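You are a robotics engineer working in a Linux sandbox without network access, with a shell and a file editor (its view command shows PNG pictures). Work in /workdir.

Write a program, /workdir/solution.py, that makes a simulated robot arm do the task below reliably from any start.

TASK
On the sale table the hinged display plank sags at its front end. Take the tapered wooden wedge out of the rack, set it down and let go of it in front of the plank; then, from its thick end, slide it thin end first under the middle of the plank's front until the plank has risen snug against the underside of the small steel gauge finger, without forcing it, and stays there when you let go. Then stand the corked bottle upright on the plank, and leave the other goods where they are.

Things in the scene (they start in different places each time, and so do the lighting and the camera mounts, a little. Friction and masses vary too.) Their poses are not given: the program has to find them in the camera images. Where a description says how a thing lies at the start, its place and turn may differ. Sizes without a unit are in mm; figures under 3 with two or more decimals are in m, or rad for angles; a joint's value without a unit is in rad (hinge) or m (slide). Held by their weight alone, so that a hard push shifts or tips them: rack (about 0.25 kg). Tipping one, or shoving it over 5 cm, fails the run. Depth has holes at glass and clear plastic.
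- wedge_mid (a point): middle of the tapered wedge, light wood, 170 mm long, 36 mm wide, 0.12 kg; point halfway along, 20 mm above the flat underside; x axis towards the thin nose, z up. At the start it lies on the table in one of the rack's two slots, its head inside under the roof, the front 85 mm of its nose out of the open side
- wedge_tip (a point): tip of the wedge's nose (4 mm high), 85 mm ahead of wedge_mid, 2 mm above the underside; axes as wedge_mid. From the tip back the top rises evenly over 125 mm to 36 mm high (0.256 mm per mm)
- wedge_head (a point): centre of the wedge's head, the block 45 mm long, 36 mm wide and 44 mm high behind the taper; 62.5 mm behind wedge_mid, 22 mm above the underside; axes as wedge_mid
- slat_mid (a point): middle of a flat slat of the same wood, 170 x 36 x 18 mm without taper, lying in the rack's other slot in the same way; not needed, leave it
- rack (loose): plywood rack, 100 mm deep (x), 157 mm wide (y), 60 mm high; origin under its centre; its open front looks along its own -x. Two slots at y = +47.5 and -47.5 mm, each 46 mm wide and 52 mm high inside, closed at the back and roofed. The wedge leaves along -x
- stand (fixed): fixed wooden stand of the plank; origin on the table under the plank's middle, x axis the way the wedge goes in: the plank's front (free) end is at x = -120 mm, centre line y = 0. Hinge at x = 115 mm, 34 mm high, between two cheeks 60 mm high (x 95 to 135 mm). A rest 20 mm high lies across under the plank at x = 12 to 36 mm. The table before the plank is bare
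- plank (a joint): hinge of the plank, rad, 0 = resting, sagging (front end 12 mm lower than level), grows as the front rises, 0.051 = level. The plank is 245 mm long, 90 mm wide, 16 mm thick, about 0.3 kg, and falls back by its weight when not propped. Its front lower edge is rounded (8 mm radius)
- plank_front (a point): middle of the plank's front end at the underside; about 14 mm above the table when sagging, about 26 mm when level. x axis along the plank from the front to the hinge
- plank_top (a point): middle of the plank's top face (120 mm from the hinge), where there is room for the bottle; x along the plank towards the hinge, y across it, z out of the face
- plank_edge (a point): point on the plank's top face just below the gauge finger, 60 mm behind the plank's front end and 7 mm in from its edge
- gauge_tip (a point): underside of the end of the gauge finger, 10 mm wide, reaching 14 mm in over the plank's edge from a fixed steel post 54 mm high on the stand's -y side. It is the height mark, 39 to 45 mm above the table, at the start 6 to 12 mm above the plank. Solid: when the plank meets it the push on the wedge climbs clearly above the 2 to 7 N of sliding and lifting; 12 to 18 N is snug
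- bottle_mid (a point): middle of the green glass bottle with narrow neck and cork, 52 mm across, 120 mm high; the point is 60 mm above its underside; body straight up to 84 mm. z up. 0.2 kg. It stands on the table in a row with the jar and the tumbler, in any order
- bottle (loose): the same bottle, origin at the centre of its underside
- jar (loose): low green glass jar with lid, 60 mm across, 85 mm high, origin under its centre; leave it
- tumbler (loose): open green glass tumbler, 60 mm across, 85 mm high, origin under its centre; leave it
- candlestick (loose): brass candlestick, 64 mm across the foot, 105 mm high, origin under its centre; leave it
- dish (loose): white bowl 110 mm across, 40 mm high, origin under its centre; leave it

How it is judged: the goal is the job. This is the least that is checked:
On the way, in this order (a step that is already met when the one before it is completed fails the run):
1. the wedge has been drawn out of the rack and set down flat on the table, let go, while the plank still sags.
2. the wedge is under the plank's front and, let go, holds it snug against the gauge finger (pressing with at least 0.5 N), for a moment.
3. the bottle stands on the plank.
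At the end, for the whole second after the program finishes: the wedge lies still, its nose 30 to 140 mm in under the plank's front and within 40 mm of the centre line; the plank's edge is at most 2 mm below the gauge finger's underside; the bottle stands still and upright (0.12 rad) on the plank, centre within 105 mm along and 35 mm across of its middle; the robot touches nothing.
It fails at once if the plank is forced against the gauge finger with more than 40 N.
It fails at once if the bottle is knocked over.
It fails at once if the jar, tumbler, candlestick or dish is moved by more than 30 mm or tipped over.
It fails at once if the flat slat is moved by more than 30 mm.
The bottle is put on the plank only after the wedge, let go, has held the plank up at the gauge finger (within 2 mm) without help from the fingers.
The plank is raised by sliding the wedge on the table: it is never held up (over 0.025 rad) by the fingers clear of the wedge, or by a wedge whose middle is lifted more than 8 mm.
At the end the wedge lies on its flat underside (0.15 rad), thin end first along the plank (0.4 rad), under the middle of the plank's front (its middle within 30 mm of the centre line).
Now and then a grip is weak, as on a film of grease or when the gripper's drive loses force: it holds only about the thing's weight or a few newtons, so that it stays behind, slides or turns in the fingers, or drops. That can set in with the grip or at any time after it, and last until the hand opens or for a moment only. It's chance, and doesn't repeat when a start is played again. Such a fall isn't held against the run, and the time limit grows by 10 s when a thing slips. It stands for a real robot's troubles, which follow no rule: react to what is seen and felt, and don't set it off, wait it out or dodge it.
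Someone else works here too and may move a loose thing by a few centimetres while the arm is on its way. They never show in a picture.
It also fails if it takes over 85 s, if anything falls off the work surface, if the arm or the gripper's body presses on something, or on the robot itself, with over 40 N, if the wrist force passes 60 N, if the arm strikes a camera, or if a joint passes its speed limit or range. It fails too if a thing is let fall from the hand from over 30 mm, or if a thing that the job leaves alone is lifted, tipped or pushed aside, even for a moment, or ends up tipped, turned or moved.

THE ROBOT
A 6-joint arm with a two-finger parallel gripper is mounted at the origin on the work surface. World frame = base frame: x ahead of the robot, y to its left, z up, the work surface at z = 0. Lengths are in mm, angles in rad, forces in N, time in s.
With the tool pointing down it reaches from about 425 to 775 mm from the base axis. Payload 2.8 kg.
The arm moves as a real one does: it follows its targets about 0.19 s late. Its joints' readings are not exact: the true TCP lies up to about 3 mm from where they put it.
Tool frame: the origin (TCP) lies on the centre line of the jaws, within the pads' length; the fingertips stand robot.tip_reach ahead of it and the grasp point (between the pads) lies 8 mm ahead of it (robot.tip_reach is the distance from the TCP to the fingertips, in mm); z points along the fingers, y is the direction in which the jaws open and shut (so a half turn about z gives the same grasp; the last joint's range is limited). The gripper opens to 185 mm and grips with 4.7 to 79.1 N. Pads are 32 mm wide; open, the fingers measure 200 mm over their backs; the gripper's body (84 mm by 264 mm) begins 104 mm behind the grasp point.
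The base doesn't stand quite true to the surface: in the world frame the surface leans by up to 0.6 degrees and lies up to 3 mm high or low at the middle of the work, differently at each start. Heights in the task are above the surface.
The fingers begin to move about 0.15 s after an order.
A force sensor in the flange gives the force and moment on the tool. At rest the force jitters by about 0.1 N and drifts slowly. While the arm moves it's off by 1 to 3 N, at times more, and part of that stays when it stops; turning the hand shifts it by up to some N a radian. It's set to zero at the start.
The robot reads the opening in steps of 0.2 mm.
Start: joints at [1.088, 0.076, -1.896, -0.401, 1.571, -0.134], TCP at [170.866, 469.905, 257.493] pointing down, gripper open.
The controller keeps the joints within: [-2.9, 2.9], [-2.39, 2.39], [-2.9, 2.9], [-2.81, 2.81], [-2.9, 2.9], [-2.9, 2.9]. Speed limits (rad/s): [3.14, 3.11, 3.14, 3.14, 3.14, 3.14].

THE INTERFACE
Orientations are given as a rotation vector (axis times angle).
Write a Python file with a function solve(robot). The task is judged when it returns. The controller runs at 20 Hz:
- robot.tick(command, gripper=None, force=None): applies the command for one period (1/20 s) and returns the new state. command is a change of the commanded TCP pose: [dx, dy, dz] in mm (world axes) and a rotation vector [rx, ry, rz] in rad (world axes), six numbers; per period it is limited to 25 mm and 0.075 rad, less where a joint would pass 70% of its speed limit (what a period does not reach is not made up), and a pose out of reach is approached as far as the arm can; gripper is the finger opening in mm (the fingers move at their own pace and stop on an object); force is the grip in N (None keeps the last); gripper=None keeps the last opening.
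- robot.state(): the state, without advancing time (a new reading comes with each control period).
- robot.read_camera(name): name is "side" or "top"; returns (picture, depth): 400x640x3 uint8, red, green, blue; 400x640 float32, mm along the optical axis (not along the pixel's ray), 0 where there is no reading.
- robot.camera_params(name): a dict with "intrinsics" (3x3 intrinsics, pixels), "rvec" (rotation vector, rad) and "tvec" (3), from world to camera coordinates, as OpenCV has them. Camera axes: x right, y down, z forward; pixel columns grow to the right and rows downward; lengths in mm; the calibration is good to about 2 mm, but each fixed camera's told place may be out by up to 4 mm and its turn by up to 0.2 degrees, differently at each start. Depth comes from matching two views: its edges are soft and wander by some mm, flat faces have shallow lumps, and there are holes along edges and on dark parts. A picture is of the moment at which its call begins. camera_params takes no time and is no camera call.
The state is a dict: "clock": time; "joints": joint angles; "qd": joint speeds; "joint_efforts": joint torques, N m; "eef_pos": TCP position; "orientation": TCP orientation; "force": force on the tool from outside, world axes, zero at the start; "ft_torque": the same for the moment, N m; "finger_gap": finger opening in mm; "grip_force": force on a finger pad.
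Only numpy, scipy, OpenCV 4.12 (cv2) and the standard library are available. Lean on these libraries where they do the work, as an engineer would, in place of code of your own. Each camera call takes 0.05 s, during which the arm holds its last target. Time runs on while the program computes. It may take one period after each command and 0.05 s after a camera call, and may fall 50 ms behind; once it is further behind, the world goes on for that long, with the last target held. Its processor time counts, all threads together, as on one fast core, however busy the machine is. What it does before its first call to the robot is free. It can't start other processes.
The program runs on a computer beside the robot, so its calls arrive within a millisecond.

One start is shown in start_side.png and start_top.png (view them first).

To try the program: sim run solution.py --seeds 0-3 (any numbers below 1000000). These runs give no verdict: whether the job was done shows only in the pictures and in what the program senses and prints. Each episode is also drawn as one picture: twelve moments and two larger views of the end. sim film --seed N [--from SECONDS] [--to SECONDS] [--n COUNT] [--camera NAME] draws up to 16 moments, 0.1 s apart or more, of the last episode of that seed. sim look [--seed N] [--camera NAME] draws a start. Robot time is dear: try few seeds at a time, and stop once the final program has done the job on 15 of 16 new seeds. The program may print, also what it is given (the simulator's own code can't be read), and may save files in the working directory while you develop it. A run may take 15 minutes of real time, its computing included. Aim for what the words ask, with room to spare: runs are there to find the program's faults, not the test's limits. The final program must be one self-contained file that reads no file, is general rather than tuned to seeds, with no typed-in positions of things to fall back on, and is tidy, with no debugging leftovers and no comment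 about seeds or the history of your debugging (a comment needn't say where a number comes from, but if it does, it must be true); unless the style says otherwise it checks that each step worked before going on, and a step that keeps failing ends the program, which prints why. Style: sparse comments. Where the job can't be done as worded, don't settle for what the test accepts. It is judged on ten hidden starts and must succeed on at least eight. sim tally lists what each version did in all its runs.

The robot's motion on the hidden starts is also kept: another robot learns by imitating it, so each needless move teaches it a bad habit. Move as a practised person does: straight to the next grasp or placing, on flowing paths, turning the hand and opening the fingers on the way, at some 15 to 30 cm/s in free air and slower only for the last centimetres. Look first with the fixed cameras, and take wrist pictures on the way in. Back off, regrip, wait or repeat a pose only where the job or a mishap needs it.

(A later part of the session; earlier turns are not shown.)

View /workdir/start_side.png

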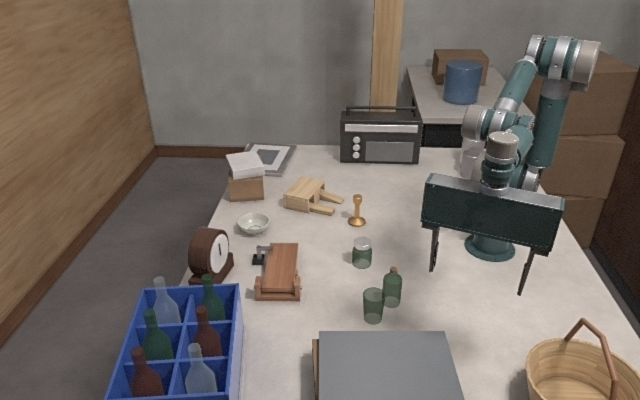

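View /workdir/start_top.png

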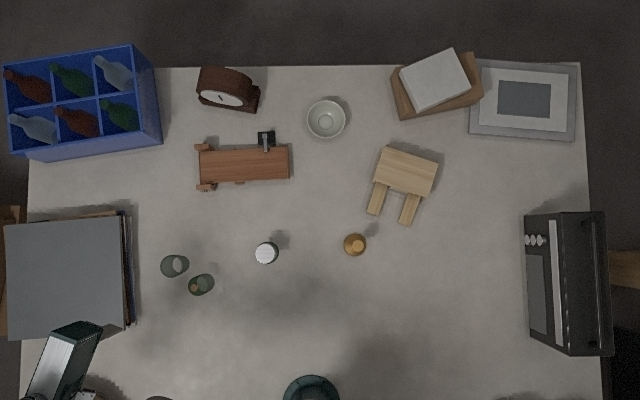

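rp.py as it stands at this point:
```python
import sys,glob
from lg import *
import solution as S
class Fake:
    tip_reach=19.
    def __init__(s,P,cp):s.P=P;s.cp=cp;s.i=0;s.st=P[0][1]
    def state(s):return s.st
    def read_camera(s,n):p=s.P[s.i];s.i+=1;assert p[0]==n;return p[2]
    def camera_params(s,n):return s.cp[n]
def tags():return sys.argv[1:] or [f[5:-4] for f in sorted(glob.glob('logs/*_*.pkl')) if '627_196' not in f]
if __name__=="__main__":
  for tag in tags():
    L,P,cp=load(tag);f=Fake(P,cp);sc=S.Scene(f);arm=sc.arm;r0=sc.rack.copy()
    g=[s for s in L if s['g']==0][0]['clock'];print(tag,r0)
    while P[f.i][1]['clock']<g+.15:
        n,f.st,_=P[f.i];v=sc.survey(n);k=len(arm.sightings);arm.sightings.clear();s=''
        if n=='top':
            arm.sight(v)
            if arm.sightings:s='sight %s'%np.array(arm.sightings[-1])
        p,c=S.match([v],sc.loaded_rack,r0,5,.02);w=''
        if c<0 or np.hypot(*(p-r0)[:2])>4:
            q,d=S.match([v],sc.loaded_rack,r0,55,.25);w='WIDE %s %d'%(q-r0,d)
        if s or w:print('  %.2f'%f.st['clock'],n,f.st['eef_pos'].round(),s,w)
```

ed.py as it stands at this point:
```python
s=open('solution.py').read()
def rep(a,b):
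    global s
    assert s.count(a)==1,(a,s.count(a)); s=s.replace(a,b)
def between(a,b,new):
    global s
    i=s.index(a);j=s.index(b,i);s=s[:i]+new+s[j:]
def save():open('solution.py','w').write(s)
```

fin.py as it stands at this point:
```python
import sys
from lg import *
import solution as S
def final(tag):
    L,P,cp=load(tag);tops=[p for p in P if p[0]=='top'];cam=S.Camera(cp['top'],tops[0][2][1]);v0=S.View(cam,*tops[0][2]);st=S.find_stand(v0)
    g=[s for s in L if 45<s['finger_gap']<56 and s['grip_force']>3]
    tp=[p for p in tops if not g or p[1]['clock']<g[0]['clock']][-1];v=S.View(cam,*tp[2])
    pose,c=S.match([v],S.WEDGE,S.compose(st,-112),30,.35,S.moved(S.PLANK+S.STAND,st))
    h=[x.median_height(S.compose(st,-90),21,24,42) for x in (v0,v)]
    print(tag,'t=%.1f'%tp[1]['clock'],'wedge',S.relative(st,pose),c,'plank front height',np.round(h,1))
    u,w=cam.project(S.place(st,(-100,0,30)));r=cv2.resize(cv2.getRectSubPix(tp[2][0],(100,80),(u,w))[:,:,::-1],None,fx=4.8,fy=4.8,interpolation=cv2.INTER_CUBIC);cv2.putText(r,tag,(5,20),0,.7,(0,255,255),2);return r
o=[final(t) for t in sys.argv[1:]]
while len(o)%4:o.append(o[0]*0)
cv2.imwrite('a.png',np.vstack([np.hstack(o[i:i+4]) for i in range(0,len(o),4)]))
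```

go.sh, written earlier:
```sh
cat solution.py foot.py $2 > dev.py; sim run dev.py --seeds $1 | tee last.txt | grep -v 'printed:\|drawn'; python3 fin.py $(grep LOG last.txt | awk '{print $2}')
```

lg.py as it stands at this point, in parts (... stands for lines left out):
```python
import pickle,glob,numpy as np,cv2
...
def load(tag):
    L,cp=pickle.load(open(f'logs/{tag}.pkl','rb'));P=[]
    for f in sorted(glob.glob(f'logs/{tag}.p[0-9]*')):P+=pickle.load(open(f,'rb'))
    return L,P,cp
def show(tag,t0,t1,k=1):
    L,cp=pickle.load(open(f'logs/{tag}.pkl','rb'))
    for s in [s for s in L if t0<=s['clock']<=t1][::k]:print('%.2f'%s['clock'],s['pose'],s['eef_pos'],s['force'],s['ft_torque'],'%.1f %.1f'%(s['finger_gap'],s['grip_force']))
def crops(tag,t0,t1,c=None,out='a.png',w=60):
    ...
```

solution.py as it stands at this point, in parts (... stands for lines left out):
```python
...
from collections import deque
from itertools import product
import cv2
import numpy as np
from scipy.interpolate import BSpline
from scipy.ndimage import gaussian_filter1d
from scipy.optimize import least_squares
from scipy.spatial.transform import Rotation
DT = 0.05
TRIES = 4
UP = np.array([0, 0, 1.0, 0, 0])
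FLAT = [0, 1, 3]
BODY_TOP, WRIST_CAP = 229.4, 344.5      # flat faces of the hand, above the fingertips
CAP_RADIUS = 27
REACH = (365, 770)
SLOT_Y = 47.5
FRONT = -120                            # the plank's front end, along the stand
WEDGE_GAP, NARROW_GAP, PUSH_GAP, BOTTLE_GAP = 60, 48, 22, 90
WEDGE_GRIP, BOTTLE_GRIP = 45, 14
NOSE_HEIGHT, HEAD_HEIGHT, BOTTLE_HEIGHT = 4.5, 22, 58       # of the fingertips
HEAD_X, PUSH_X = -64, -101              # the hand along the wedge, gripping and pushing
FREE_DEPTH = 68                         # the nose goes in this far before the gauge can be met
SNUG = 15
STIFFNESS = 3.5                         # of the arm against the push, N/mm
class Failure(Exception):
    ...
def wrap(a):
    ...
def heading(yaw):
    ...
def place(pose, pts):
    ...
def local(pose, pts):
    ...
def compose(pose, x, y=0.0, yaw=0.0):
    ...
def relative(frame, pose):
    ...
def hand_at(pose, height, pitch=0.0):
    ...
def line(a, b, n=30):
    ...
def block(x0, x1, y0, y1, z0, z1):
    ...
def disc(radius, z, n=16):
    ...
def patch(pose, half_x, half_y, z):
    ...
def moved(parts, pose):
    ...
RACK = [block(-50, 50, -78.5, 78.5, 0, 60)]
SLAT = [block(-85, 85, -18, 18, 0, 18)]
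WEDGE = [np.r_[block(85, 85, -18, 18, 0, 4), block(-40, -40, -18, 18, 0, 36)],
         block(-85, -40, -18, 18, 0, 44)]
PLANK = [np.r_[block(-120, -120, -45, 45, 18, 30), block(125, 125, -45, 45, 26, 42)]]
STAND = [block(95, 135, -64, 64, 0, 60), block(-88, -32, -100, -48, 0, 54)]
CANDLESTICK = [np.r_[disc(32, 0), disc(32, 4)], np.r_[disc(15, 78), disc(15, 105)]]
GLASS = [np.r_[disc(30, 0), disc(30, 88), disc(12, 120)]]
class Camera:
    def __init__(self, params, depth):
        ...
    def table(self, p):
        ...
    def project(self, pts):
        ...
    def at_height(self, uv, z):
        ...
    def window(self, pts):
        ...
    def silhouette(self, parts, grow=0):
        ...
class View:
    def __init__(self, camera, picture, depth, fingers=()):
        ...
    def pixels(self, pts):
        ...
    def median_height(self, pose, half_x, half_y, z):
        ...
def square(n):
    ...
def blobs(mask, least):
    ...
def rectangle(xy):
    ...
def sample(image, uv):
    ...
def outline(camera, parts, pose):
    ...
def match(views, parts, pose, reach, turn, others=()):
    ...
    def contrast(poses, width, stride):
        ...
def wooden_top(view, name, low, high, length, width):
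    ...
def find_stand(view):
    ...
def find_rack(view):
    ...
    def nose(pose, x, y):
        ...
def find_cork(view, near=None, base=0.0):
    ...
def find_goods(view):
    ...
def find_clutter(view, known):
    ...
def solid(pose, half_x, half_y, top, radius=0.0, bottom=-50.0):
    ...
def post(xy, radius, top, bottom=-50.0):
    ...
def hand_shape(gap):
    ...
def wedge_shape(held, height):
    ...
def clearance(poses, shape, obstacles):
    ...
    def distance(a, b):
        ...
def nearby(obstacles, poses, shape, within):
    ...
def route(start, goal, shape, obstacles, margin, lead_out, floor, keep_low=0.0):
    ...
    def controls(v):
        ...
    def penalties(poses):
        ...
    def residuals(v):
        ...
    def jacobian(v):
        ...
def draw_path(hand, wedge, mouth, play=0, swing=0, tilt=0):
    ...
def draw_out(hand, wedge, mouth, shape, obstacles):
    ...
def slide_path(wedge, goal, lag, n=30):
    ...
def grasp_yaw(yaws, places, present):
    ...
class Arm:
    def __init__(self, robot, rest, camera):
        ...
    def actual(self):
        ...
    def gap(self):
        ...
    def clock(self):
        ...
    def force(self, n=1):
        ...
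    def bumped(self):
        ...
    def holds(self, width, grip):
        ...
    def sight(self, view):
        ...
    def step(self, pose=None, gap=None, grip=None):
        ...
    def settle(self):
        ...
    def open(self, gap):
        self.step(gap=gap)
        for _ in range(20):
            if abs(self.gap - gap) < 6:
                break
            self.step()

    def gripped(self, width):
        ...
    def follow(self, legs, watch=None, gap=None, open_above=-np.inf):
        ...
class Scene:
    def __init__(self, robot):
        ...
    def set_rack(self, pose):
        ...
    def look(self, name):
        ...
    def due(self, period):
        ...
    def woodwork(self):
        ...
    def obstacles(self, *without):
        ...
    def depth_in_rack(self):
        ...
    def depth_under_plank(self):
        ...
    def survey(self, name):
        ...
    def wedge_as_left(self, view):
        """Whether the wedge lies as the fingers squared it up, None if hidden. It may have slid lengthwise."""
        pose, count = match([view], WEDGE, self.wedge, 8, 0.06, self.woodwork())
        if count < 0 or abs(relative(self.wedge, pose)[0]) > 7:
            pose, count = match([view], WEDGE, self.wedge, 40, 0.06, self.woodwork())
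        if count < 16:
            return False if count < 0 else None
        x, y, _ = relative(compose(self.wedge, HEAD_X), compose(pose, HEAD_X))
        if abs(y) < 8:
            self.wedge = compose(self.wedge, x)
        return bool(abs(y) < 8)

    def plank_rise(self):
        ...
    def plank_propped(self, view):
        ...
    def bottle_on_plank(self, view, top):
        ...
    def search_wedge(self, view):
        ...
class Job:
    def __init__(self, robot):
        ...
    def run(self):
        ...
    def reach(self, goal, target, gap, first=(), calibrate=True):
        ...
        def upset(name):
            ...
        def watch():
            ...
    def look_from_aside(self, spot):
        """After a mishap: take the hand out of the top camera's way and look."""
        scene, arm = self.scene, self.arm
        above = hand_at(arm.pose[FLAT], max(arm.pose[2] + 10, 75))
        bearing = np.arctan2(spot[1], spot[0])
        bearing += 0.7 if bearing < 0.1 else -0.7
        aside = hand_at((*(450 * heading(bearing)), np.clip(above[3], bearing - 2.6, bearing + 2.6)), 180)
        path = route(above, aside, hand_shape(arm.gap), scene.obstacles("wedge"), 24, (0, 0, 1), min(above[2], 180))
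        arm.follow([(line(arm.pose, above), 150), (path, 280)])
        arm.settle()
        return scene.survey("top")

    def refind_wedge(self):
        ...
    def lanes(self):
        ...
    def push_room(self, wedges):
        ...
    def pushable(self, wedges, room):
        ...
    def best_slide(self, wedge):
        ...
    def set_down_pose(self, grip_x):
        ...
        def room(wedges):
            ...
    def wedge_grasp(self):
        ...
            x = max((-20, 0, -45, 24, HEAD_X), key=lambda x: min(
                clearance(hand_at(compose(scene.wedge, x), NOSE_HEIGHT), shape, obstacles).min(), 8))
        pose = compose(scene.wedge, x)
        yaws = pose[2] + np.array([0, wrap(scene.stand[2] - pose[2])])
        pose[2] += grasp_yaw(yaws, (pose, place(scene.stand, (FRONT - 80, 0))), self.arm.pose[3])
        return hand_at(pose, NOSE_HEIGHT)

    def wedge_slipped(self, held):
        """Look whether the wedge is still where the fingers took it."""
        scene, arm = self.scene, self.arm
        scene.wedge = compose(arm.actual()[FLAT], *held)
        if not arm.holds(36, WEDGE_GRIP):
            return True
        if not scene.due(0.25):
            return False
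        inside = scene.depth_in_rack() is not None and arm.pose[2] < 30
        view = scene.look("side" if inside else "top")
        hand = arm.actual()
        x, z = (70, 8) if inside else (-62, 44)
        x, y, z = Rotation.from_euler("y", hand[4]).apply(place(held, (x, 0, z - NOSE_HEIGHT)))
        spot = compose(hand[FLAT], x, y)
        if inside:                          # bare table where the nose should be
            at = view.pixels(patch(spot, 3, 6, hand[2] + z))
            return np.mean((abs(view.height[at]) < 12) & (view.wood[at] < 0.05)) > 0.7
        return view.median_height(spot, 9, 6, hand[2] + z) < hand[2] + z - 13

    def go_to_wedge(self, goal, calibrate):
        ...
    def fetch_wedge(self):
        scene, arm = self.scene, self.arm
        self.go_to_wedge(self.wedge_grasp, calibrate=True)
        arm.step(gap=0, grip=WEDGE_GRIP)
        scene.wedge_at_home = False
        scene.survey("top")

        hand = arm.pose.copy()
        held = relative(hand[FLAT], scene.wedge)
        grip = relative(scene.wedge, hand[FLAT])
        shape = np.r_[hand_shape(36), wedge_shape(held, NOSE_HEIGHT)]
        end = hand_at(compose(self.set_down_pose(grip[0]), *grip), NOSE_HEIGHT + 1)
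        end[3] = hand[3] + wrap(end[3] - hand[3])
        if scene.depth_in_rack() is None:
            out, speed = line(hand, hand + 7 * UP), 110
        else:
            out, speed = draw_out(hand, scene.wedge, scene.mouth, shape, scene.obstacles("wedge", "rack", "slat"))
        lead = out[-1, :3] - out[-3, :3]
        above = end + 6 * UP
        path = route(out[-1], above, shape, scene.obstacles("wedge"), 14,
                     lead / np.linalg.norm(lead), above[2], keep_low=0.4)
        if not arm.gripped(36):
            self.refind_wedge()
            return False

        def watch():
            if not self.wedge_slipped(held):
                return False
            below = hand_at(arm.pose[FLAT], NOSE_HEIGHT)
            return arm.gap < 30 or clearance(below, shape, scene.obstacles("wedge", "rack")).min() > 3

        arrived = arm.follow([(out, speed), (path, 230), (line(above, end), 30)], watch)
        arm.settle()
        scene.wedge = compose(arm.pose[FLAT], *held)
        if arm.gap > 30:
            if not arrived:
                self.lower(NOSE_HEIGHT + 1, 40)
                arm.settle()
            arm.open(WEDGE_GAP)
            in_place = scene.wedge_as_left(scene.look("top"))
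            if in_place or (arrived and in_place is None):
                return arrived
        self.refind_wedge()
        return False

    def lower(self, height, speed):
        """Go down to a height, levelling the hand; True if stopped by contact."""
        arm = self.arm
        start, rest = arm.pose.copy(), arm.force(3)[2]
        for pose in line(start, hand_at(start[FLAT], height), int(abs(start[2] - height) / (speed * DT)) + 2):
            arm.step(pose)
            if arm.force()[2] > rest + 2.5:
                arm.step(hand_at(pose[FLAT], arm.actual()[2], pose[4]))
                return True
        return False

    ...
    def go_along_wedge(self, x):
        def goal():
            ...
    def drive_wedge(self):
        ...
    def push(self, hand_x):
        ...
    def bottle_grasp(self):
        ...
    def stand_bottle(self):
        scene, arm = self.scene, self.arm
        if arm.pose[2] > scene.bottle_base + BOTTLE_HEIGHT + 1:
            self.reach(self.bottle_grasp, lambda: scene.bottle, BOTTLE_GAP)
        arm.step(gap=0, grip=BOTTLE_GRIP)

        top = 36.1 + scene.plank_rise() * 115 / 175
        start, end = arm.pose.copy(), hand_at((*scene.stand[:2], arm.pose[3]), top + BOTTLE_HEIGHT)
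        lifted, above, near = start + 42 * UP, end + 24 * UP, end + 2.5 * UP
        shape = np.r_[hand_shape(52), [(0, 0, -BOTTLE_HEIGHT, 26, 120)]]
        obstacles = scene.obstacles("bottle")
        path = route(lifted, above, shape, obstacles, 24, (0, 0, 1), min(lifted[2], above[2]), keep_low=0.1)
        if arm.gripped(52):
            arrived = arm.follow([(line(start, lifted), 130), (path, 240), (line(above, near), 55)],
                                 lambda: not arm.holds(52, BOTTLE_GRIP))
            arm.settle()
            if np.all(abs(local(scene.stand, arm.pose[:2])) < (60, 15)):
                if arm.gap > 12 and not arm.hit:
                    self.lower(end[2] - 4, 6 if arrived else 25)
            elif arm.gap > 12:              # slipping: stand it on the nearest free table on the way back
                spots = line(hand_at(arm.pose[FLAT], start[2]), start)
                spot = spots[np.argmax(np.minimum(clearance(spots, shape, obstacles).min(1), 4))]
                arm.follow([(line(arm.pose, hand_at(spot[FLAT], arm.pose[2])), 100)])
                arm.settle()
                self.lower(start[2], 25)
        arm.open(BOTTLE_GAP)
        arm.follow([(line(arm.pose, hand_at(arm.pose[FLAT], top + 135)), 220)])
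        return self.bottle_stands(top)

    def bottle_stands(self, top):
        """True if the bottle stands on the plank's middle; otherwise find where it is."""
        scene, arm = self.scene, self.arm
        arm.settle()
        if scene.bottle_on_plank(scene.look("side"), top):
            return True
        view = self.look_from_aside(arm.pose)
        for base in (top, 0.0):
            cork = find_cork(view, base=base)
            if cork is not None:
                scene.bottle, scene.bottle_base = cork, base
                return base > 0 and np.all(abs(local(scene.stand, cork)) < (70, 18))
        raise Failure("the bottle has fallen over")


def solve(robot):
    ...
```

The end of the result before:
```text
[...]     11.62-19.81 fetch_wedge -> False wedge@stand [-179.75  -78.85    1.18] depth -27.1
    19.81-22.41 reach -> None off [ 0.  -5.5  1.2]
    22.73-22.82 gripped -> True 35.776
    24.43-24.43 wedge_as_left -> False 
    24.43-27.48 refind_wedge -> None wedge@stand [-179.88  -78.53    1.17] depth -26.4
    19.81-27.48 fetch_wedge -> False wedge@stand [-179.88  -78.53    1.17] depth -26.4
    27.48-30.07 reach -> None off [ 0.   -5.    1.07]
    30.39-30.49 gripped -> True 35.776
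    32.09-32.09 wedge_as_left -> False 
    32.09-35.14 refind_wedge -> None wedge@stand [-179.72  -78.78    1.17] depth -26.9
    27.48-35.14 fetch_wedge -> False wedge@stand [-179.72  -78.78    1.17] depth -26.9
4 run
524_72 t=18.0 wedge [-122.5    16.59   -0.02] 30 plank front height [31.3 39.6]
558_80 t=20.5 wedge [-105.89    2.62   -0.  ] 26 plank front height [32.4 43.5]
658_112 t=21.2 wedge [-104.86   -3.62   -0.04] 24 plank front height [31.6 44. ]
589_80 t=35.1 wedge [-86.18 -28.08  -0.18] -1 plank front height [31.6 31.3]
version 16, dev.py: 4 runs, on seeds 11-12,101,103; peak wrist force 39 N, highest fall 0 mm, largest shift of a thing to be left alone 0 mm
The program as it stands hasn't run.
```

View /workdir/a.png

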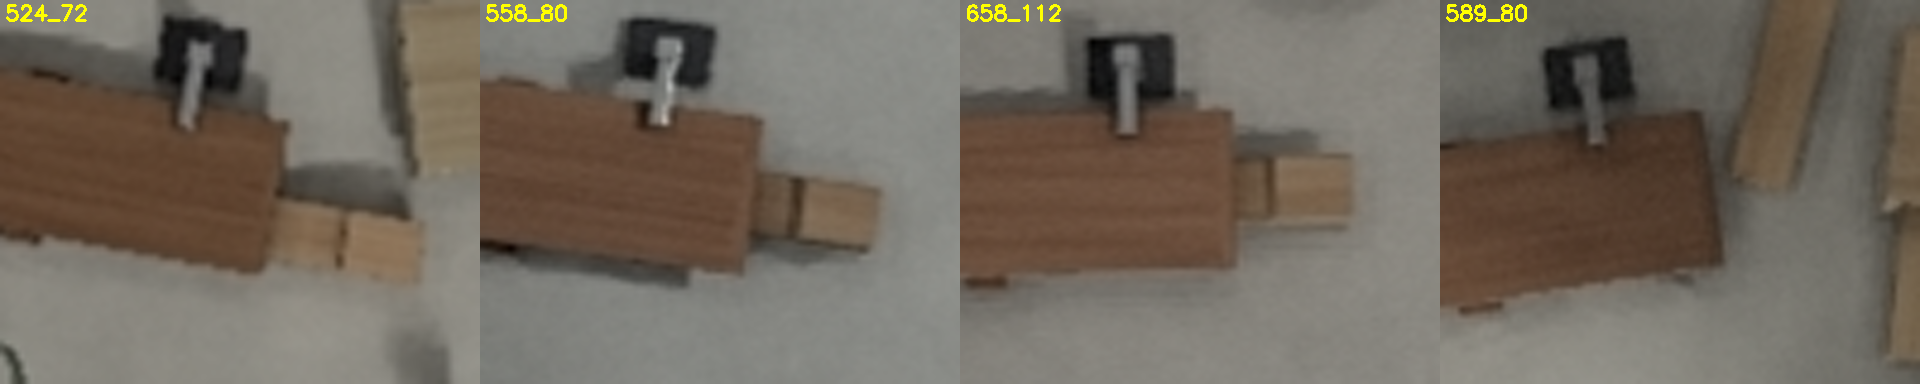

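```bash
cd /workdir && export OMP_NUM_THREADS=1 OPENBLAS_NUM_THREADS=1 && python3 - <<'E'
import sys;sys.argv=sys.argv[:1]
from rp import *
from solution import *
L,P,cp=load('589_80');f=Fake(P,cp);j=Job(f);sc=j.scene;o=[]
for t in(8.67,16.61,24.38):
    f.i=int(np.argmin([abs(p[1]['clock']-t) for p in P]));f.st=P[f.i][1];im=P[f.i][2][0];v=sc.look('top')
    h=[s for s in L if s['clock']<=t][-1]['pose'];w=compose(h[FLAT],0,0,np.pi*(np.cos(h[3]-sc.stand[2]-1.1)<0));w=compose(w,-24 if t<10 else 20)
    for r in(8,40):
        p,c=match([v],WEDGE,w,r,.06,sc.woodwork());print(t,relative(w,p),c)
    big=cv2.resize(im[:,:,::-1],None,fx=5,fy=5,interpolation=cv2.INTER_CUBIC)
    pts,_=outline(v.camera,WEDGE,w);uv=v.camera.project(place(w,pts));hid=cv2.dilate(np.uint8(v.height>64),square(7))
    for u in uv:cv2.circle(big,tuple(int(x) for x in u*5+2),2,(0,0,255) if hid[int(u[1]+.5),int(u[0]+.5)] else (0,255,0),-1)
    u=np.int32(uv.mean(0)*5);o.append(big[u[1]-280:u[1]+280,u[0]-280:u[0]+280])
cv2.imwrite('a.png',np.hstack(o))
show('524_72',18.3,20.6,2);print();show('524_72',26.2,29.6,1)
crops('524_72',19,32,'side','b.png',50)
E
sim film --seed 11 --from 26.3 --to 29.8 --camera side
```

View /workdir/a.png

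```text
8.67 [-10.44   2.12   0.07] -1
8.67 [-25.86 -45.86  -0.04] -1
16.61 [ 9.88 17.22 -0.18] 0
16.61 [ -6.32 -40.17  -0.11] -1
24.38 [ 9.88 17.22 -0.18] 0
24.38 [ -9.86 -39.16  -0.1 ] -1
18.32 [303.63 370.81  58.    -1.42   0.  ] [306.08 376.59  75.46] [-0.23  4.45  0.29] [-0.03 -0.01  0.02] 78.4 0.0
18.42 [303.63 370.81  58.    -1.42   0.  ] [305.99 376.55  75.24] [-0.17  4.41  0.3 ] [-0.03  0.    0.01] 60.4 0.0
18.52 [303.63 370.81  58.    -1.42   0.  ] [305.99 376.6   75.17] [-0.49  4.34  1.97] [-0.11  0.1   0.02] 51.8 14.0
18.62 [303.63 370.81  61.37  -1.42   0.  ] [306.01 376.61  75.17] [-0.72  4.    2.86] [-0.19  0.16  0.02] 51.8 14.0
18.72 [303.63 370.81  71.19  -1.42   0.  ] [305.59 376.2   75.08] [0.75 5.44 0.54] [ 0.06 -0.18  0.02] 51.9 6.7
18.82 [303.63 370.81  77.56  -1.42   0.  ] [302.98 373.75  77.47] [-0.83  4.23 -1.32] [-0.09  0.06  0.05] 51.3 6.2
18.92 [303.63 370.81  77.56  -1.42   0.  ] [304.06 374.79  86.45] [-0.65  4.58  0.09] [-0.04  0.06  0.02] 51.3 6.3
19.02 [303.63 370.81  77.56  -1.42   0.  ] [305.68 376.31  92.66] [-0.72  4.72 -0.14] [-0.02  0.06  0.02] 51.1 6.3
19.12 [303.63 370.81  77.56  -1.42   0.  ] [305.7  376.22  93.74] [-0.47  4.82 -0.53] [ 0.03 -0.05  0.02] 50.9 6.3
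19.22 [303.63 370.81  75.12  -1.42   0.  ] [305.64 376.13  93.73] [-0.55  4.41 -0.44] [-0.05  0.04  0.01] 50.9 6.3
19.32 [303.63 370.81  72.67  -1.42   0.  ] [305.65 376.14  93.71] [-0.63  4.45  0.88] [-0.07  0.08  0.02] 50.9 6.3
19.42 [303.63 370.81  70.23  -1.42   0.  ] [306.54 376.97  93.14] [-0.9   4.55  0.75] [-0.09  0.1   0.01] 51.1 6.3
19.52 [303.63 370.81  67.78  -1.42   0.  ] [307.53 377.9   91.25] [-0.76  4.56  1.31] [-0.05  0.07  0.02] 51.1 6.3
19.62 [303.63 370.81  65.34  -1.42   0.  ] [307.38 377.64  88.15] [0.23 4.46 1.24] [-0.03 -0.15  0.02] 51.3 6.3
19.72 [303.63 370.81  62.89  -1.42   0.  ] [306.68 376.96  84.8 ] [-0.11  4.41  0.92] [-0.02 -0.11  0.02] 51.3 6.3
19.82 [303.63 370.81  60.45  -1.42   0.  ] [306.31 376.62  81.91] [0.02 4.32 0.81] [-0.02 -0.13  0.01] 51.3 6.3
19.92 [303.63 370.81  58.    -1.42   0.  ] [306.16 376.47  79.29] [0.19 4.35 1.24] [-0.02 -0.15  0.01] 51.3 6.3
20.02 [303.63 370.81  58.    -1.42   0.  ] [306.01 376.32  76.78] [0.14 4.65 0.93] [-0.01 -0.16  0.02] 51.3 6.3
20.12 [303.63 370.81  58.    -1.42   0.  ] [305.7  376.06  75.05] [-0.05  4.48  0.09] [-0.05  0.    0.01] 55.4 0.0
20.22 [303.63 370.81  58.    -1.42   0.  ] [305.72 376.07  74.68] [-0.21  4.87  0.28] [-0.04  0.01  0.02] 71.7 0.0
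20.32 [303.63 370.81  58.    -1.42   0.  ] [305.88 376.22  74.82] [-0.33  4.62  0.35] [-0.04  0.01  0.03] 86.9 0.0
20.42 [303.63 370.81  61.36  -1.42   0.  ] [305.92 376.26  74.85] [-0.37  4.68  0.1 ] [-0.05 -0.    0.02] 89.6 0.0
20.52 [303.63 370.81  71.2   -1.42   0.  ] [305.59 375.95  74.91] [0.07 5.13 0.25] [ 0.02 -0.05  0.02] 90.0 0.0

26.22 [303.35 367.56  58.    -1.42   0.  ] [305.12 372.95  75.65] [-0.66  4.41  0.6 ] [-0.03 -0.01  0.01] 60.4 0.0
26.27 [303.35 367.56  58.    -1.42   0.  ] [305.03 373.1   75.59] [-1.62  2.72  4.69] [-0.34  0.72  0.01] 51.3 6.7
26.32 [303.35 367.56  58.    -1.42   0.  ] [305.01 373.2   75.58] [-1.04  3.41  3.89] [-0.25  0.12  0.02] 51.3 14.0
26.37 [303.35 367.56  58.92  -1.42   0.  ] [305.01 373.24  75.57] [-1.05  3.28  4.5 ] [-0.3   0.14  0.02] 51.3 14.0
26.42 [303.35 367.56  61.37  -1.42   0.  ] [305.01 373.24  75.58] [-0.79  3.35  4.62] [-0.29  0.1   0.02] 51.3 14.0
26.47 [303.35 367.56  65.47  -1.42   0.  ] [304.98 373.23  75.54] [-0.44  4.56  1.73] [ 0.03 -0.17  0.03] 51.3 14.0
26.52 [303.35 367.56  71.19  -1.42   0.  ] [304.55 372.82  75.43] [0.45 5.08 1.81] [ 0.12 -0.26  0.02] 51.3 14.0
26.57 [303.35 367.56  77.69  -1.42   0.  ] [302.98 371.48  75.61] [ 0.11  4.82 -1.94] [ 0.03 -0.09  0.02] 51.3 14.0
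26.62 [303.35 367.56  84.19  -1.42   0.  ] [301.41 370.16  77.42] [-0.71  3.6  -2.93] [-0.07  0.05  0.02] 51.3 14.0
26.67 [303.35 367.56  90.69  -1.42   0.  ] [301.09 369.87  81.66] [-0.74  4.   -2.38] [-0.04  0.01  0.03] 51.3 14.0
26.72 [303.42 367.44  96.48  -1.42   0.  ] [301.37 370.13  87.31] [-0.55  4.65 -2.11] [-0.03  0.01  0.02] 51.1 14.0
26.77 [303.99 366.36 100.29  -1.42   0.  ] [301.78 370.51  93.54] [-0.02  5.08 -1.57] [-0.03  0.03  0.02] 50.7 14.0
26.82 [305.59 363.32 103.56  -1.42   0.  ] [302.37 371.14 100.12] [-3.2   2.68 12.68] [-0.31  0.66  0.01] 46.8 15.9
26.87 [301.28 365.94  84.04  -1.42  -0.01] [303.66 372.97 107.72] [-5.56  4.21 25.37] [-0.26  1.31  0.01] 32.3 18.7
26.92 [301.28 365.94  84.04  -1.42  -0.01] [305.5  374.6  113.66] [2.02 6.54 8.2 ] [ 0.19 -0.4   0.01] 21.8 14.4
26.97 [301.28 365.94  84.04  -1.42  -0.01] [305.53 374.62 113.3 ] [-0.07  3.4  16.22] [-0.24 -0.26  0.02] 21.8 20.2
27.02 [301.28 365.94  84.04  -1.42  -0.01] [306.31 375.97 112.77] [-6.12  3.76 35.57] [-0.55  1.37 -0.01] 22.4 23.7
27.07 [301.28 365.94  84.04  -1.42  -0.01] [306.21 376.6  111.25] [-4.24  3.76 30.61] [-0.3   0.88  0.01] 25.3 20.6
27.12 [301.28 365.94  84.04  -1.42  -0.01] [306.1  376.56 109.79] [-1.96  4.42 30.19] [-0.17  0.24  0.01] 28.2 20.5
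27.17 [301.28 365.94  84.04  -1.42  -0.01] [306.08 376.52 108.91] [-1.4   4.46 30.25] [-0.19  0.16  0.01] 29.9 20.5
27.22 [301.28 365.94  84.04  -1.42  -0.01] [306.07 376.52 108.46] [-1.26  3.99 30.54] [-0.23  0.18  0.01] 30.8 20.5
27.27 [301.28 365.94  84.04  -1.42  -0.01] [306.08 376.55 108.26] [-1.44  3.99 30.61] [-0.25  0.21  0.  ] 31.3 20.5
27.32 [301.28 365.94  84.04  -1.42  -0.01] [306.07 376.56 108.16] [-1.52  4.   30.73] [-0.28  0.23  0.01] 31.5 20.6
27.37 [301.28 365.94  84.04  -1.42  -0.01] [306.05 376.57 108.11] [-1.56  3.87 30.68] [-0.29  0.25  0.  ] 31.5 20.6
27.42 [301.28 365.94  84.04  -1.42  -0.  ] [306.06 376.58 108.09] [-1.7   3.91 30.73] [-0.3   0.27  0.  ] 31.6 20.6
27.47 [301.28 365.94  84.04  -1.42   0.  ] [306.07 376.59 108.1 ] [-1.95  3.8  30.43] [-0.35  0.35  0.01] 31.6 20.5
27.52 [301.28 365.94  84.04  -1.42   0.  ] [306.04 376.57 108.1 ] [-1.64  3.93 30.12] [-0.27  0.28  0.01] 31.6 20.4
27.57 [301.28 365.94  84.04  -1.42   0.  ] [306.01 376.53 108.09] [-1.24  4.35 29.59] [-0.11  0.15  0.01] 31.6 20.3
27.62 [301.28 365.94  84.04  -1.42   0.  ] [305.98 376.5  108.08] [-0.77  4.62 29.46] [-0.03  0.05  0.02] 31.6 20.2
27.67 [301.28 365.94  84.04  -1.42   0.  ] [305.97 376.49 108.09] [-0.86  4.86 29.24] [0.02 0.04 0.02] 31.6 20.1
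27.72 [301.28 365.94  84.04  -1.42   0.  ] [305.96 376.49 108.07] [-0.8   4.97 29.21] [0.01 0.04 0.03] 31.6 20.1
27.77 [301.28 365.94  84.04  -1.42   0.  ] [305.95 376.5  108.08] [-0.34  4.58 28.98] [-0.08 -0.07  0.03] 31.6 20.0
27.82 [301.28 365.94  84.04  -1.42   0.  ] [305.94 376.5  108.08] [-0.31  4.47 28.96] [-0.08 -0.08  0.02] 31.6 20.0
27.87 [301.28 365.94  84.04  -1.42   0.  ] [305.94 376.5  108.08] [-0.28  4.54 29.02] [-0.08 -0.07  0.02] 31.6 20.0
27.92 [301.28 365.94  84.04  -1.42   0.  ] [305.94 376.5  108.08] [-0.38  4.46 28.94] [-0.08 -0.07  0.03] 31.6 20.0
27.97 [301.28 365.94  84.04  -1.42   0.  ] [305.94 376.5  108.08] [-0.5   4.63 29.02] [-0.08 -0.08  0.03] 31.6 20.0
28.02 [301.28 365.94  84.04  -1.42   0.  ] [305.94 376.5  108.08] [-0.48  4.6  29.04] [-0.07 -0.06  0.03] 31.6 20.0
28.07 [301.28 365.94  82.8   -1.42   0.  ] [305.94 376.5  108.08] [-0.47  4.58 29.26] [-0.08 -0.07  0.02] 31.6 20.0
28.12 [301.28 365.94  81.56  -1.42   0.  ] [305.96 376.53 108.04] [-1.93  3.56 30.86] [-0.35  0.26  0.01] 31.6 20.6
28.17 [301.28 365.94  80.32  -1.42   0.  ] [305.95 376.63 107.76] [-1.79  3.68 30.69] [-0.32  0.29  0.  ] 32.3 20.6
28.22 [301.28 365.94  79.08  -1.42   0.  ] [305.94 376.72 107.13] [-1.98  3.82 30.99] [-0.26  0.32  0.01] 33.5 20.6
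28.27 [301.28 365.94  77.84  -1.42   0.  ] [305.92 376.75 106.21] [-2.19  4.03 30.97] [-0.24  0.3   0.01] 35.3 20.6
28.32 [301.28 365.94  76.6   -1.42   0.  ] [305.91 376.73 105.09] [-2.2   4.16 31.16] [-0.23  0.25  0.  ] 37.5 20.6
28.37 [301.28 365.94  75.36  -1.42   0.  ] [305.9  376.72 103.9 ] [-1.86  4.31 30.86] [-0.22  0.22  0.01] 39.7 20.6
28.42 [301.28 365.94  74.12  -1.42   0.  ] [305.9  376.75 102.71] [-2.82  4.04 33.09] [-0.31  0.5  -0.  ] 42.1 21.6
28.47 [301.28 365.94  86.66  -1.42   0.  ] [306.   376.9  101.68] [-4.09  3.05 39.97] [-0.61  0.76 -0.  ] 43.9 27.5
28.52 [301.28 365.94  86.66  -1.42   0.  ] [305.94 377.01 101.4 ] [-2.18  5.15 34.36] [-0.13  0.46 -0.01] 44.2 26.5
28.57 [301.28 365.94  86.66  -1.42   0.  ] [305.19 376.17 101.64] [ 3.74  7.51 25.35] [ 0.5  -1.2   0.03] 44.0 22.4
28.62 [301.28 365.94  86.66  -1.42   0.  ] [304.06 375.09 102.39] [ 2.88  5.87 24.1 ] [ 0.15 -1.2   0.04] 42.8 18.8
28.67 [301.28 365.94  86.66  -1.42   0.  ] [302.52 373.77 102.39] [-0.08  6.29  9.84] [ 0.38 -0.32  0.06] 46.8 3.6
28.72 [301.28 365.94  86.66  -1.42   0.  ] [301.37 372.67 102.02] [-0.37  4.68 -0.08] [-0.08  0.04  0.03] 54.4 0.0
28.77 [301.28 365.94  86.66  -1.42   0.  ] [300.55 371.9  101.47] [-0.43  4.82  0.25] [-0.07  0.03  0.02] 63.1 0.0
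28.82 [301.28 365.94  86.66  -1.42   0.  ] [300.13 371.51 101.22] [-0.32  4.76  0.45] [-0.04  0.01  0.03] 72.4 0.0
28.87 [301.28 365.94  86.66  -1.42   0.  ] [299.9  371.28 101.14] [-0.06  4.62  0.33] [-0.04  0.    0.03] 81.7 0.0
28.92 [301.28 365.94  86.66  -1.42   0.  ] [299.77 371.17 101.22] [0.02 4.79 0.27] [-0.04 -0.01  0.03] 87.0 0.0
28.97 [301.28 365.94  87.54  -1.42   0.  ] [299.76 371.16 101.39] [0.   4.41 0.17] [-0.04 -0.    0.02] 88.9 0.0
29.02 [298.7  365.99  85.32  -1.42  -0.  ] [299.98 371.36 101.81] [-0.34  4.55  0.16] [-0.03 -0.    0.02] 89.6 0.0
29.12 [298.7  365.99  86.23  -1.42  -0.  ] [300.3  371.67 102.48] [-0.36  4.68  0.13] [-0.04 -0.01  0.02] 90.0 0.0
29.17 [298.7  365.99  88.67  -1.42  -0.  ] [300.34 371.63 102.48] [-0.51  4.86 -0.2 ] [-0.02  0.    0.02] 90.0 0.0
29.22 [298.8  365.77  92.62  -1.42  -0.  ] [300.52 371.46 102.76] [0.04 4.89 0.25] [-0.   -0.04  0.02] 90.0 0.0
29.27 [299.44 364.38  96.2   -1.42  -0.  ] [300.09 370.96 103.29] [-0.12  4.57 -0.69] [-0.04 -0.    0.01] 90.0 0.0
29.32 [301.04 360.91  99.54  -1.42  -0.  ] [299.58 370.48 104.78] [-0.52  4.67 -0.66] [-0.03  0.01  0.03] 90.0 0.0
29.37 [303.43 355.77 103.45  -1.41   0.  ] [299.51 370.14 107.54] [-0.8   5.46 -0.9 ] [0.02 0.04 0.01] 90.0 0.0
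29.42 [306.52 349.22 107.9   -1.41   0.  ] [300.26 368.96 111.03] [-0.66  5.35 -0.78] [0.06 0.05 0.02] 90.0 0.0
29.47 [310.35 341.18 112.74  -1.41   0.  ] [301.77 366.35 114.86] [-0.67  5.69 -0.32] [0.03 0.08 0.01] 90.0 0.0
29.52 [314.98 331.64 117.81  -1.41   0.  ] [304.29 362.44 119.22] [-0.85  4.95 -0.56] [0.04 0.06 0.01] 90.0 0.0
29.57 [320.42 320.57 123.    -1.41   0.  ] [307.93 357.43 124.32] [-1.09  5.58 -0.67] [0.04 0.05 0.01] 90.0 0.0
picture: /workdir/pics/part_8_11.png
```

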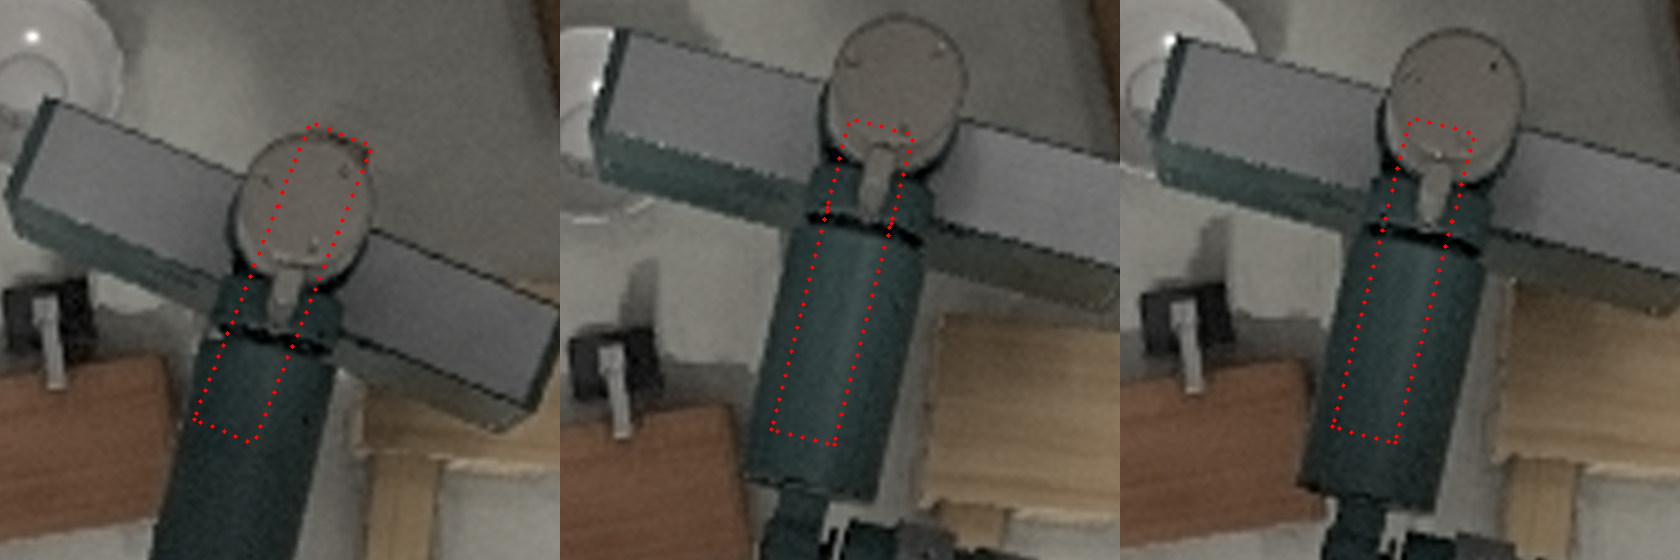

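```bash
cd /workdir && python3 - <<'E'
from ed import *
rep('''        pose, count = match([view], WEDGE, self.wedge, 8, 0.06, self.woodwork())
        if count < 0 or''','''        if np.mean(abs(view.height[view.pixels(patch(self.wedge, 84, 18, 20))] - 25) < 35) < 0.15:
            return None
        pose, count = match([view], WEDGE, self.wedge, 8, 0.06, self.woodwork())
        if count < 0 or''')
rep('''            if abs(self.gap - gap) < 6:
                break
            self.step()
''','''            if abs(self.gap - gap) < 6:
                break
            self.step()
        self.forces.extend([self.force()] * 16)     # a load that was let go is no bump
''')
between('''            arm.settle()
            if np.all(abs(local(scene.stand, arm.pose[:2]))''','''        arm.open(BOTTLE_GAP)
        arm.follow([(line(arm.pose, hand_at(arm.pose[FLAT], top + 135))''','''            over_plank = np.all(abs(local(scene.stand, arm.pose[:2])) < (60, 15))
            landed = arm.hit and (over_plank or arm.gap < 49)
            if not landed:
                arm.settle()
            if arm.gap > 12 and not landed:
                if over_plank:
                    self.lower(end[2] - 4, 6 if arrived else 25)
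                elif self.put_bottle_back(start, np.r_[shape, hand_shape(BOTTLE_GAP)], obstacles):
                    return False
''')
rep('''    def bottle_stands(self, top):''','''    def put_bottle_back(self, start, shape, obstacles):
        """Stand a slipping bottle on the nearest free spot behind; True if the fingers are ready to retake it."""
        arm = self.arm
        spots = line(hand_at(arm.pose[FLAT], start[2]), start)
        spot = spots[np.argmax(np.minimum(clearance(spots, shape, obstacles).min(1), 4))]
        arm.follow([(line(arm.pose, hand_at(spot[FLAT], arm.pose[2])), 100)])
        arm.settle()
        self.lower(spot[2], 25)
        if arm.gap < 49:
            return False
        arm.open(BOTTLE_GAP)
        self.scene.bottle = spot[:2]
        return arm.follow([(line(arm.pose, spot), 100)])

    def bottle_stands(self, top):''')
save()
E
cat inj.py; sed -n '/def stand_bottle/,/def put_bottle/p' solution.py
```

```text

_tick=_R.tick
def _t(s,c,gripper=None,force=None):
    j=_J[0];a=j.arm;x=round(j.scene.stand[0]);st=s.r.state();d=s.__dict__
    w=30<st['finger_gap']<40 and st['grip_force']>5;b=48<st['finger_gap']<54 and st['grip_force']>5
    if w:d.setdefault('tw',st['clock'])
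    if b:d.setdefault('tb',st['clock'])
    def slip(key,t0,delay,dur,gap):
        nonlocal gripper
        if t0 in d and st['clock']>d[t0]+delay and key not in d:d[key]=st['clock'];s.ev.append('%.2f INJECT %s'%(st['clock'],key));gripper=gap
        elif key in d and key+'e' not in d and st['clock']>d[key]+dur:d[key+'e']=1;gripper=0
    if abs(x-545)<3:slip('dropw','tw',2.3,.4,42);slip('dropb','tb',.9,.2,55)
    if abs(x-613)<3:slip('stay','tw',.3,.35,38.5);slip('stayb','tb',0,.5,54)
    if abs(x-584)<3:slip('drop','tw',2.0,.3,42);slip('dropb','tb',1.25,.1,54)
    return _tick(s,c,gripper,force)
_R.tick=_t
_pa=Job.pushable
Job.pushable=lambda s,w,r:_pa(s,w,r)&(round(s.scene.stand[0])!=510 or r>=5)
    def stand_bottle(self):
        scene, arm = self.scene, self.arm
        if arm.pose[2] > scene.bottle_base + BOTTLE_HEIGHT + 1:
            self.reach(self.bottle_grasp, lambda: scene.bottle, BOTTLE_GAP)
        arm.step(gap=0, grip=BOTTLE_GRIP)

        top = 36.1 + scene.plank_rise() * 115 / 175
        start, end = arm.pose.copy(), hand_at((*scene.stand[:2], arm.pose[3]), top + BOTTLE_HEIGHT)
        lifted, above, near = start + 42 * UP, end + 24 * UP, end + 2.5 * UP
        shape = np.r_[hand_shape(52), [(0, 0, -BOTTLE_HEIGHT, 26, 120)]]
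        obstacles = scene.obstacles("bottle")
        path = route(lifted, above, shape, obstacles, 24, (0, 0, 1), min(lifted[2], above[2]), keep_low=0.1)
        if arm.gripped(52):
            arrived = arm.follow([(line(start, lifted), 130), (path, 240), (line(above, near), 55)],
                                 lambda: not arm.holds(52, BOTTLE_GRIP))
            over_plank = np.all(abs(local(scene.stand, arm.pose[:2])) < (60, 15))
            landed = arm.hit and (over_plank or arm.gap < 49)
            if not landed:
                arm.settle()
            if arm.gap > 12 and not landed:
                if over_plank:
                    self.lower(end[2] - 4, 6 if arrived else 25)
                elif self.put_bottle_back(start, np.r_[shape, hand_shape(BOTTLE_GAP)], obstacles):
                    return False
        arm.open(BOTTLE_GAP)
        arm.follow([(line(arm.pose, hand_at(arm.pose[FLAT], top + 135)), 220)])
        return self.bottle_stands(top)

    def put_bottle_back(self, start, shape, obstacles):
```

```bash
cd /workdir && python3 - <<'E'
from ed import *
rep('''        spots = line(hand_at(arm.pose[FLAT], start[2]), start)''','''        spots = hand_at(line(arm.pose[FLAT], start[FLAT]), BOTTLE_HEIGHT)''')
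rep("self.scene.bottle = spot[:2]\n","self.scene.bottle, self.scene.bottle_base = spot[:2], 0.0\n")
rep("start, rest = arm.pose.copy(), arm.force(3)[2]","start, rest = arm.pose.copy(), min(arm.force(3)[2], 6)")
save()
s=open('inj.py').read()
s=s.replace("    return _tick(","    if abs(x-657)<1 and 'tb' in d and d['tb']+.9<st['clock'] and 'wk' not in d:d['wk']=1;force=6;s.ev.append('%.2f INJECT weak'%st['clock'])\n    return _tick(")
open('inj.py','w').write(s)
E
sh go.sh 9,103,1 inj.py | grep -v 'wedge_slipped'; sim tally | tail -2
```

View /workdir/a.png

```text
seed 9: ran (35.55 s, 0.45 s of it while the program computed)
  peaks (forces smoothed over 0.04 s; joint_speed as a share of its limit): {'wrist_N': 14.55, 'joint_speed': 0.35}; upsets: ['bottle was moved 22 mm at 21.4 s']
    LOG 656_116
    0.24 stand [656.57 116.13   1.67] rack [ 536.68 -292.74   -0.51] -47.5 bottle [412.75 345.41]
    0.24-4.44 reach -> None off [-5.  -2.   1.8]
    4.79-4.89 gripped -> True 36.12
    12.04-12.04 wedge_as_left -> True 
    0.24-12.04 fetch_wedge -> True wedge@stand [-218.36   -0.      0.  ] depth -13.4
    13.49-19.09 push -> True wedge@stand [-99.01  -0.     0.  ] depth 106.0
    21.59 side sees bottle [412.69 345.11] -> [394.45 334.69]
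    19.09-23.59 reach -> None off [-7.    0.    2.12]
    23.64-23.64 plank_propped -> True 
    12.04-23.64 drive_wedge -> True wedge@stand [-99.01  -0.     0.  ] depth 106.0
    23.69-24.09 gripped -> True 51.772
    24.94 INJECT weak
    25.69-28.34 lower -> True [466.32 272.05  63.5   -1.4   -0.  ]
    23.64-28.94 stand_bottle -> False [464.65 271.32  63.4   -1.4   -0.  ]
    28.99-29.39 gripped -> True 51.772
    32.09-32.84 lower -> True [657.26 116.32 102.43  -1.4   -0.  ]
    28.94-34.19 stand_bottle -> True [656.62 116.25 177.56  -1.4   -0.  ]
    DONE
seed 103: ran (26.53 s, 0.53 s of it while the program computed)
  peaks (forces smoothed over 0.04 s; joint_speed as a share of its limit): {'wrist_N': 17.96, 'joint_speed': 0.29}; upsets: ['bottle was moved 18 mm at 17.8 s']
    LOG 589_80
    0.26 stand [589.48  80.21   1.71] rack [ 633.51 -218.65   -0.13] -47.5 bottle [483.03 313.88]
    0.26-4.31 reach -> None off [ 0.   -5.    1.44]
    4.78-4.88 gripped -> True 35.776
    8.68-8.68 wedge_as_left -> None 
    0.26-8.68 fetch_wedge -> True wedge@stand [-188.55  -73.3     1.04] depth -25.5
    9.53-9.88 gripped -> True 35.948
    13.58-16.18 push -> True wedge@stand [-116.85  -15.3     0.22] depth 86.1
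    18.03 top sees bottle [482.98 313.52] -> [482.77 295.45]
    16.43-20.18 reach -> None off [ 0.   -5.    0.77]
    20.23-20.23 plank_propped -> True 
    8.68-20.23 drive_wedge -> True wedge@stand [-116.85  -15.3     0.22] depth 86.1
    20.28-20.68 gripped -> True 51.772
    23.33-23.88 lower -> True [590.3   80.56 101.16  -1.35  -0.  ]
    20.23-25.23 stand_bottle -> True [589.27  80.56 175.02  -1.35  -0.  ]
    DONE
seed 1: ran (34.77 s, 0.57 s of it while the program computed)
  peaks (forces smoothed over 0.04 s; joint_speed as a share of its limit): {'wrist_N': 20.56, 'joint_speed': 0.37}
    LOG 613_287
    0.31 stand [613.2  287.07   1.76] rack [ 545.6  -266.45    0.2 ] 47.5 bottle [418.59 162.65]
    0.31-4.16 reach -> None off [ 1.   -4.1   0.26]
    4.42-4.58 gripped -> True 35.776
    4.92 INJECT stay
    5.58-5.72 lower -> False [ 408.98 -245.92    8.27    0.2    -0.  ]
    6.58-6.58 wedge_as_left -> None 
    6.58-9.32 refind_wedge -> None wedge@stand [-484.42  251.09    1.57] depth -364.0
    0.31-9.32 fetch_wedge -> False wedge@stand [-484.42  251.09    1.57] depth -364.0
    9.32-11.53 reach -> None off [ 3.   -4.    0.64]
    11.77-11.92 gripped -> True 35.776
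    16.92-16.92 wedge_as_left -> True 
    9.32-16.92 fetch_wedge -> True wedge@stand [-219.74   -0.      0.  ] depth -14.7
    18.22-23.37 push -> True wedge@stand [-105.14   -0.      0.  ] depth 99.9
    23.37-25.97 reach -> None off [ 2.   -4.5  -0.36]
    26.02-26.02 plank_propped -> True 
    16.92-26.02 drive_wedge -> True wedge@stand [-105.14   -0.      0.  ] depth 99.9
    26.07-26.47 gripped -> True 51.428000000000004
    26.47 INJECT stayb
    27.12-27.57 lower -> True [422.94 163.97  76.86  -1.43  -0.  ]
    26.02-28.32 stand_bottle -> False [421.55 163.68  70.48  -1.43  -0.  ]
    28.37-28.77 gripped -> True 51.428000000000004
    31.47-32.07 lower -> True [613.93 287.67 102.74  -1.43  -0.  ]
    28.32-33.42 stand_bottle -> True [613.21 287.4  176.81  -1.43  -0.  ]
    DONE
3 run
656_116 t=23.6 wedge [-103.86   -6.01   -0.05] 22 plank front height [30.1 43.7]
589_80 t=20.2 wedge [-117.59  -13.38    0.22] 27 plank front height [31.6 40.5]
613_287 t=26.0 wedge [-103.5     2.24    0.02] 24 plank front height [32.2 45. ]
version 17, dev.py: 3 runs, on seeds 1,9,103; peak wrist force 21 N, highest fall 0 mm, largest shift of a thing to be left alone 0 mm
The program as it stands hasn't run.
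```

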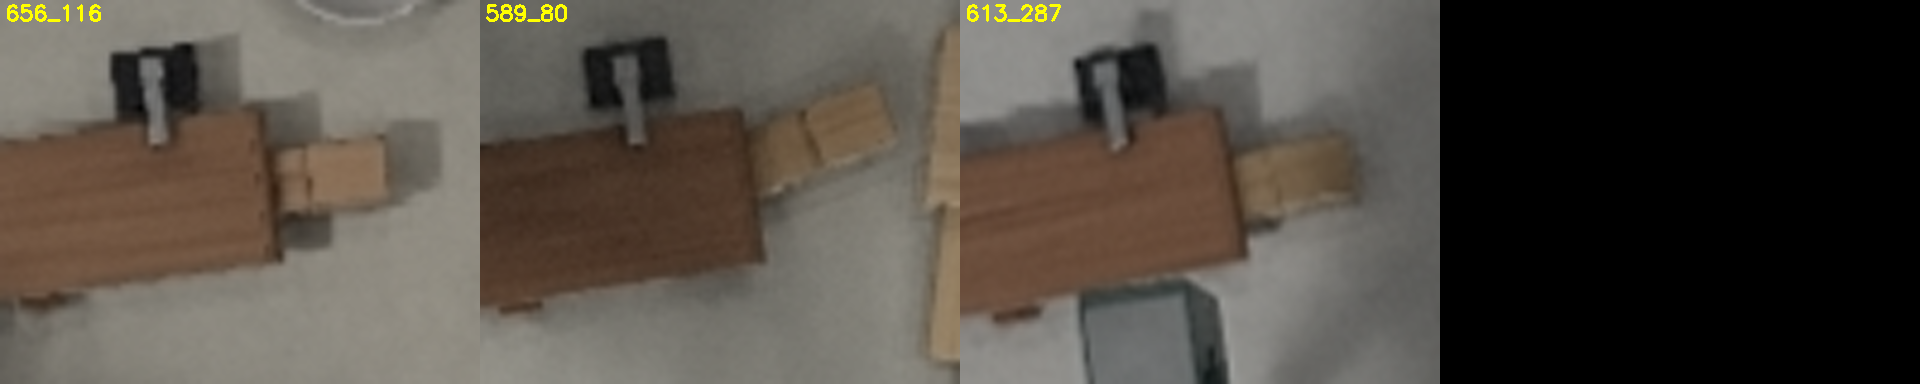

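```bash
cd /workdir && python3 - <<'E'
from ed import *
rep('''        arm.follow([(line(arm.pose, hand_at(spot[FLAT], arm.pose[2])), 100)])
        arm.settle()
        self.lower(spot[2], 25)
''','''        over = hand_at(spot[FLAT], arm.pose[2])
        low = hand_at(spot[FLAT], min(over[2], BOTTLE_HEIGHT + (28 if arm.gap > 49 else 55)))
        arm.follow([(line(arm.pose, over), 100), (line(over, low), 100)])
        arm.settle()
        self.lower(spot[2], 25)
''')
save()
from lg import *
for tag,t0,t1 in(('589_80',12.6,16.5),('524_72',12.0,14.9),('658_112',15.2,17.9)):
    L,_=pickle.load(open(f'logs/{tag}.pkl','rb'));R=[s for s in L if t0<=s['clock']<=t1];print(tag)
    a=R[-8]['eef_pos'][:2]-R[0]['eef_pos'][:2];a/=np.hypot(*a)
    print(' '.join('%.0f:%.1f/%.1f'%((s['eef_pos']-R[0]['eef_pos'])[:2]@a,-(s['force']-R[0]['force'])[:2]@a,s['force'][2]) for s in R[::2]))
E
python3 fin.py 524_71 524_72
```

```text
589_80
0:0.0/0.4 3:-0.0/0.3 6:-0.0/0.2 9:-0.8/0.5 12:-0.4/0.0 16:-0.5/-0.2 19:-0.8/-0.2 22:-0.4/-0.2 25:-1.1/-0.3 26:-1.0/-0.4 27:-0.8/-0.7 27:-0.7/-0.7 28:-0.8/-0.7 29:-1.2/-1.2 29:-1.1/-1.2 30:-1.3/-1.3 31:-1.5/-1.4 32:-1.6/-1.3 33:-1.5/-1.7 33:-1.0/-1.7 34:-1.0/-1.9 35:-1.3/-2.0 36:-1.3/-2.1 36:-1.0/-2.2 37:-1.3/-2.2 38:-0.2/-3.3 38:1.7/-4.8 39:3.5/-6.2 39:4.5/-7.0 40:5.6/-7.9 40:6.5/-8.4 40:7.1/-8.8 40:7.6/-9.1 41:8.3/-9.5 41:8.1/-9.4 41:8.7/-10.0 41:9.4/-10.4 41:-1.4/0.2 42:-2.0/0.1
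524_72
0:0.0/-0.6 7:0.7/-2.0 14:1.4/-2.5 21:1.1/-2.9 26:0.7/-2.6 29:0.9/-2.8 30:1.3/-3.0 30:1.4/-2.7 31:1.3/-2.5 32:1.1/-2.8 34:1.1/-2.6 35:1.1/-2.4 36:1.3/-2.5 37:1.1/-2.8 38:1.0/-2.7 40:1.3/-2.6 41:1.4/-2.7 42:1.2/-2.8 43:3.2/-3.9 44:6.1/-5.0 44:9.9/-4.4 44:11.8/-4.3 44:12.7/-4.2 45:14.1/-4.4 45:15.1/-4.3 45:15.4/-4.3 45:15.5/-4.3 48:-0.2/0.2
658_112
0:0.0/-0.7 1:-0.3/-0.8 2:-0.1/-0.9 4:-0.1/-0.8 5:-0.3/-0.8 6:-0.3/-0.5 7:-0.2/-0.5 8:-0.0/-0.7 10:-0.1/-0.9 11:-0.1/-0.7 12:-0.0/-0.7 13:-0.3/-0.6 14:0.1/-0.8 16:-0.2/-0.6 17:-0.0/-0.6 18:0.9/-1.1 18:4.8/-2.0 19:6.5/-2.2 19:7.5/-2.4 19:8.5/-2.5 19:9.5/-3.0 19:10.0/-3.1 19:10.9/-3.2 19:11.5/-3.3 19:12.0/-3.7 19:12.3/-3.2 19:12.4/-3.3
524_71 t=20.1 wedge [-124.73    8.64   -0.15] 31 plank front height [31.3 39.5]
524_72 t=18.0 wedge [-122.5    16.59   -0.02] 30 plank front height [31.3 39.6]
```

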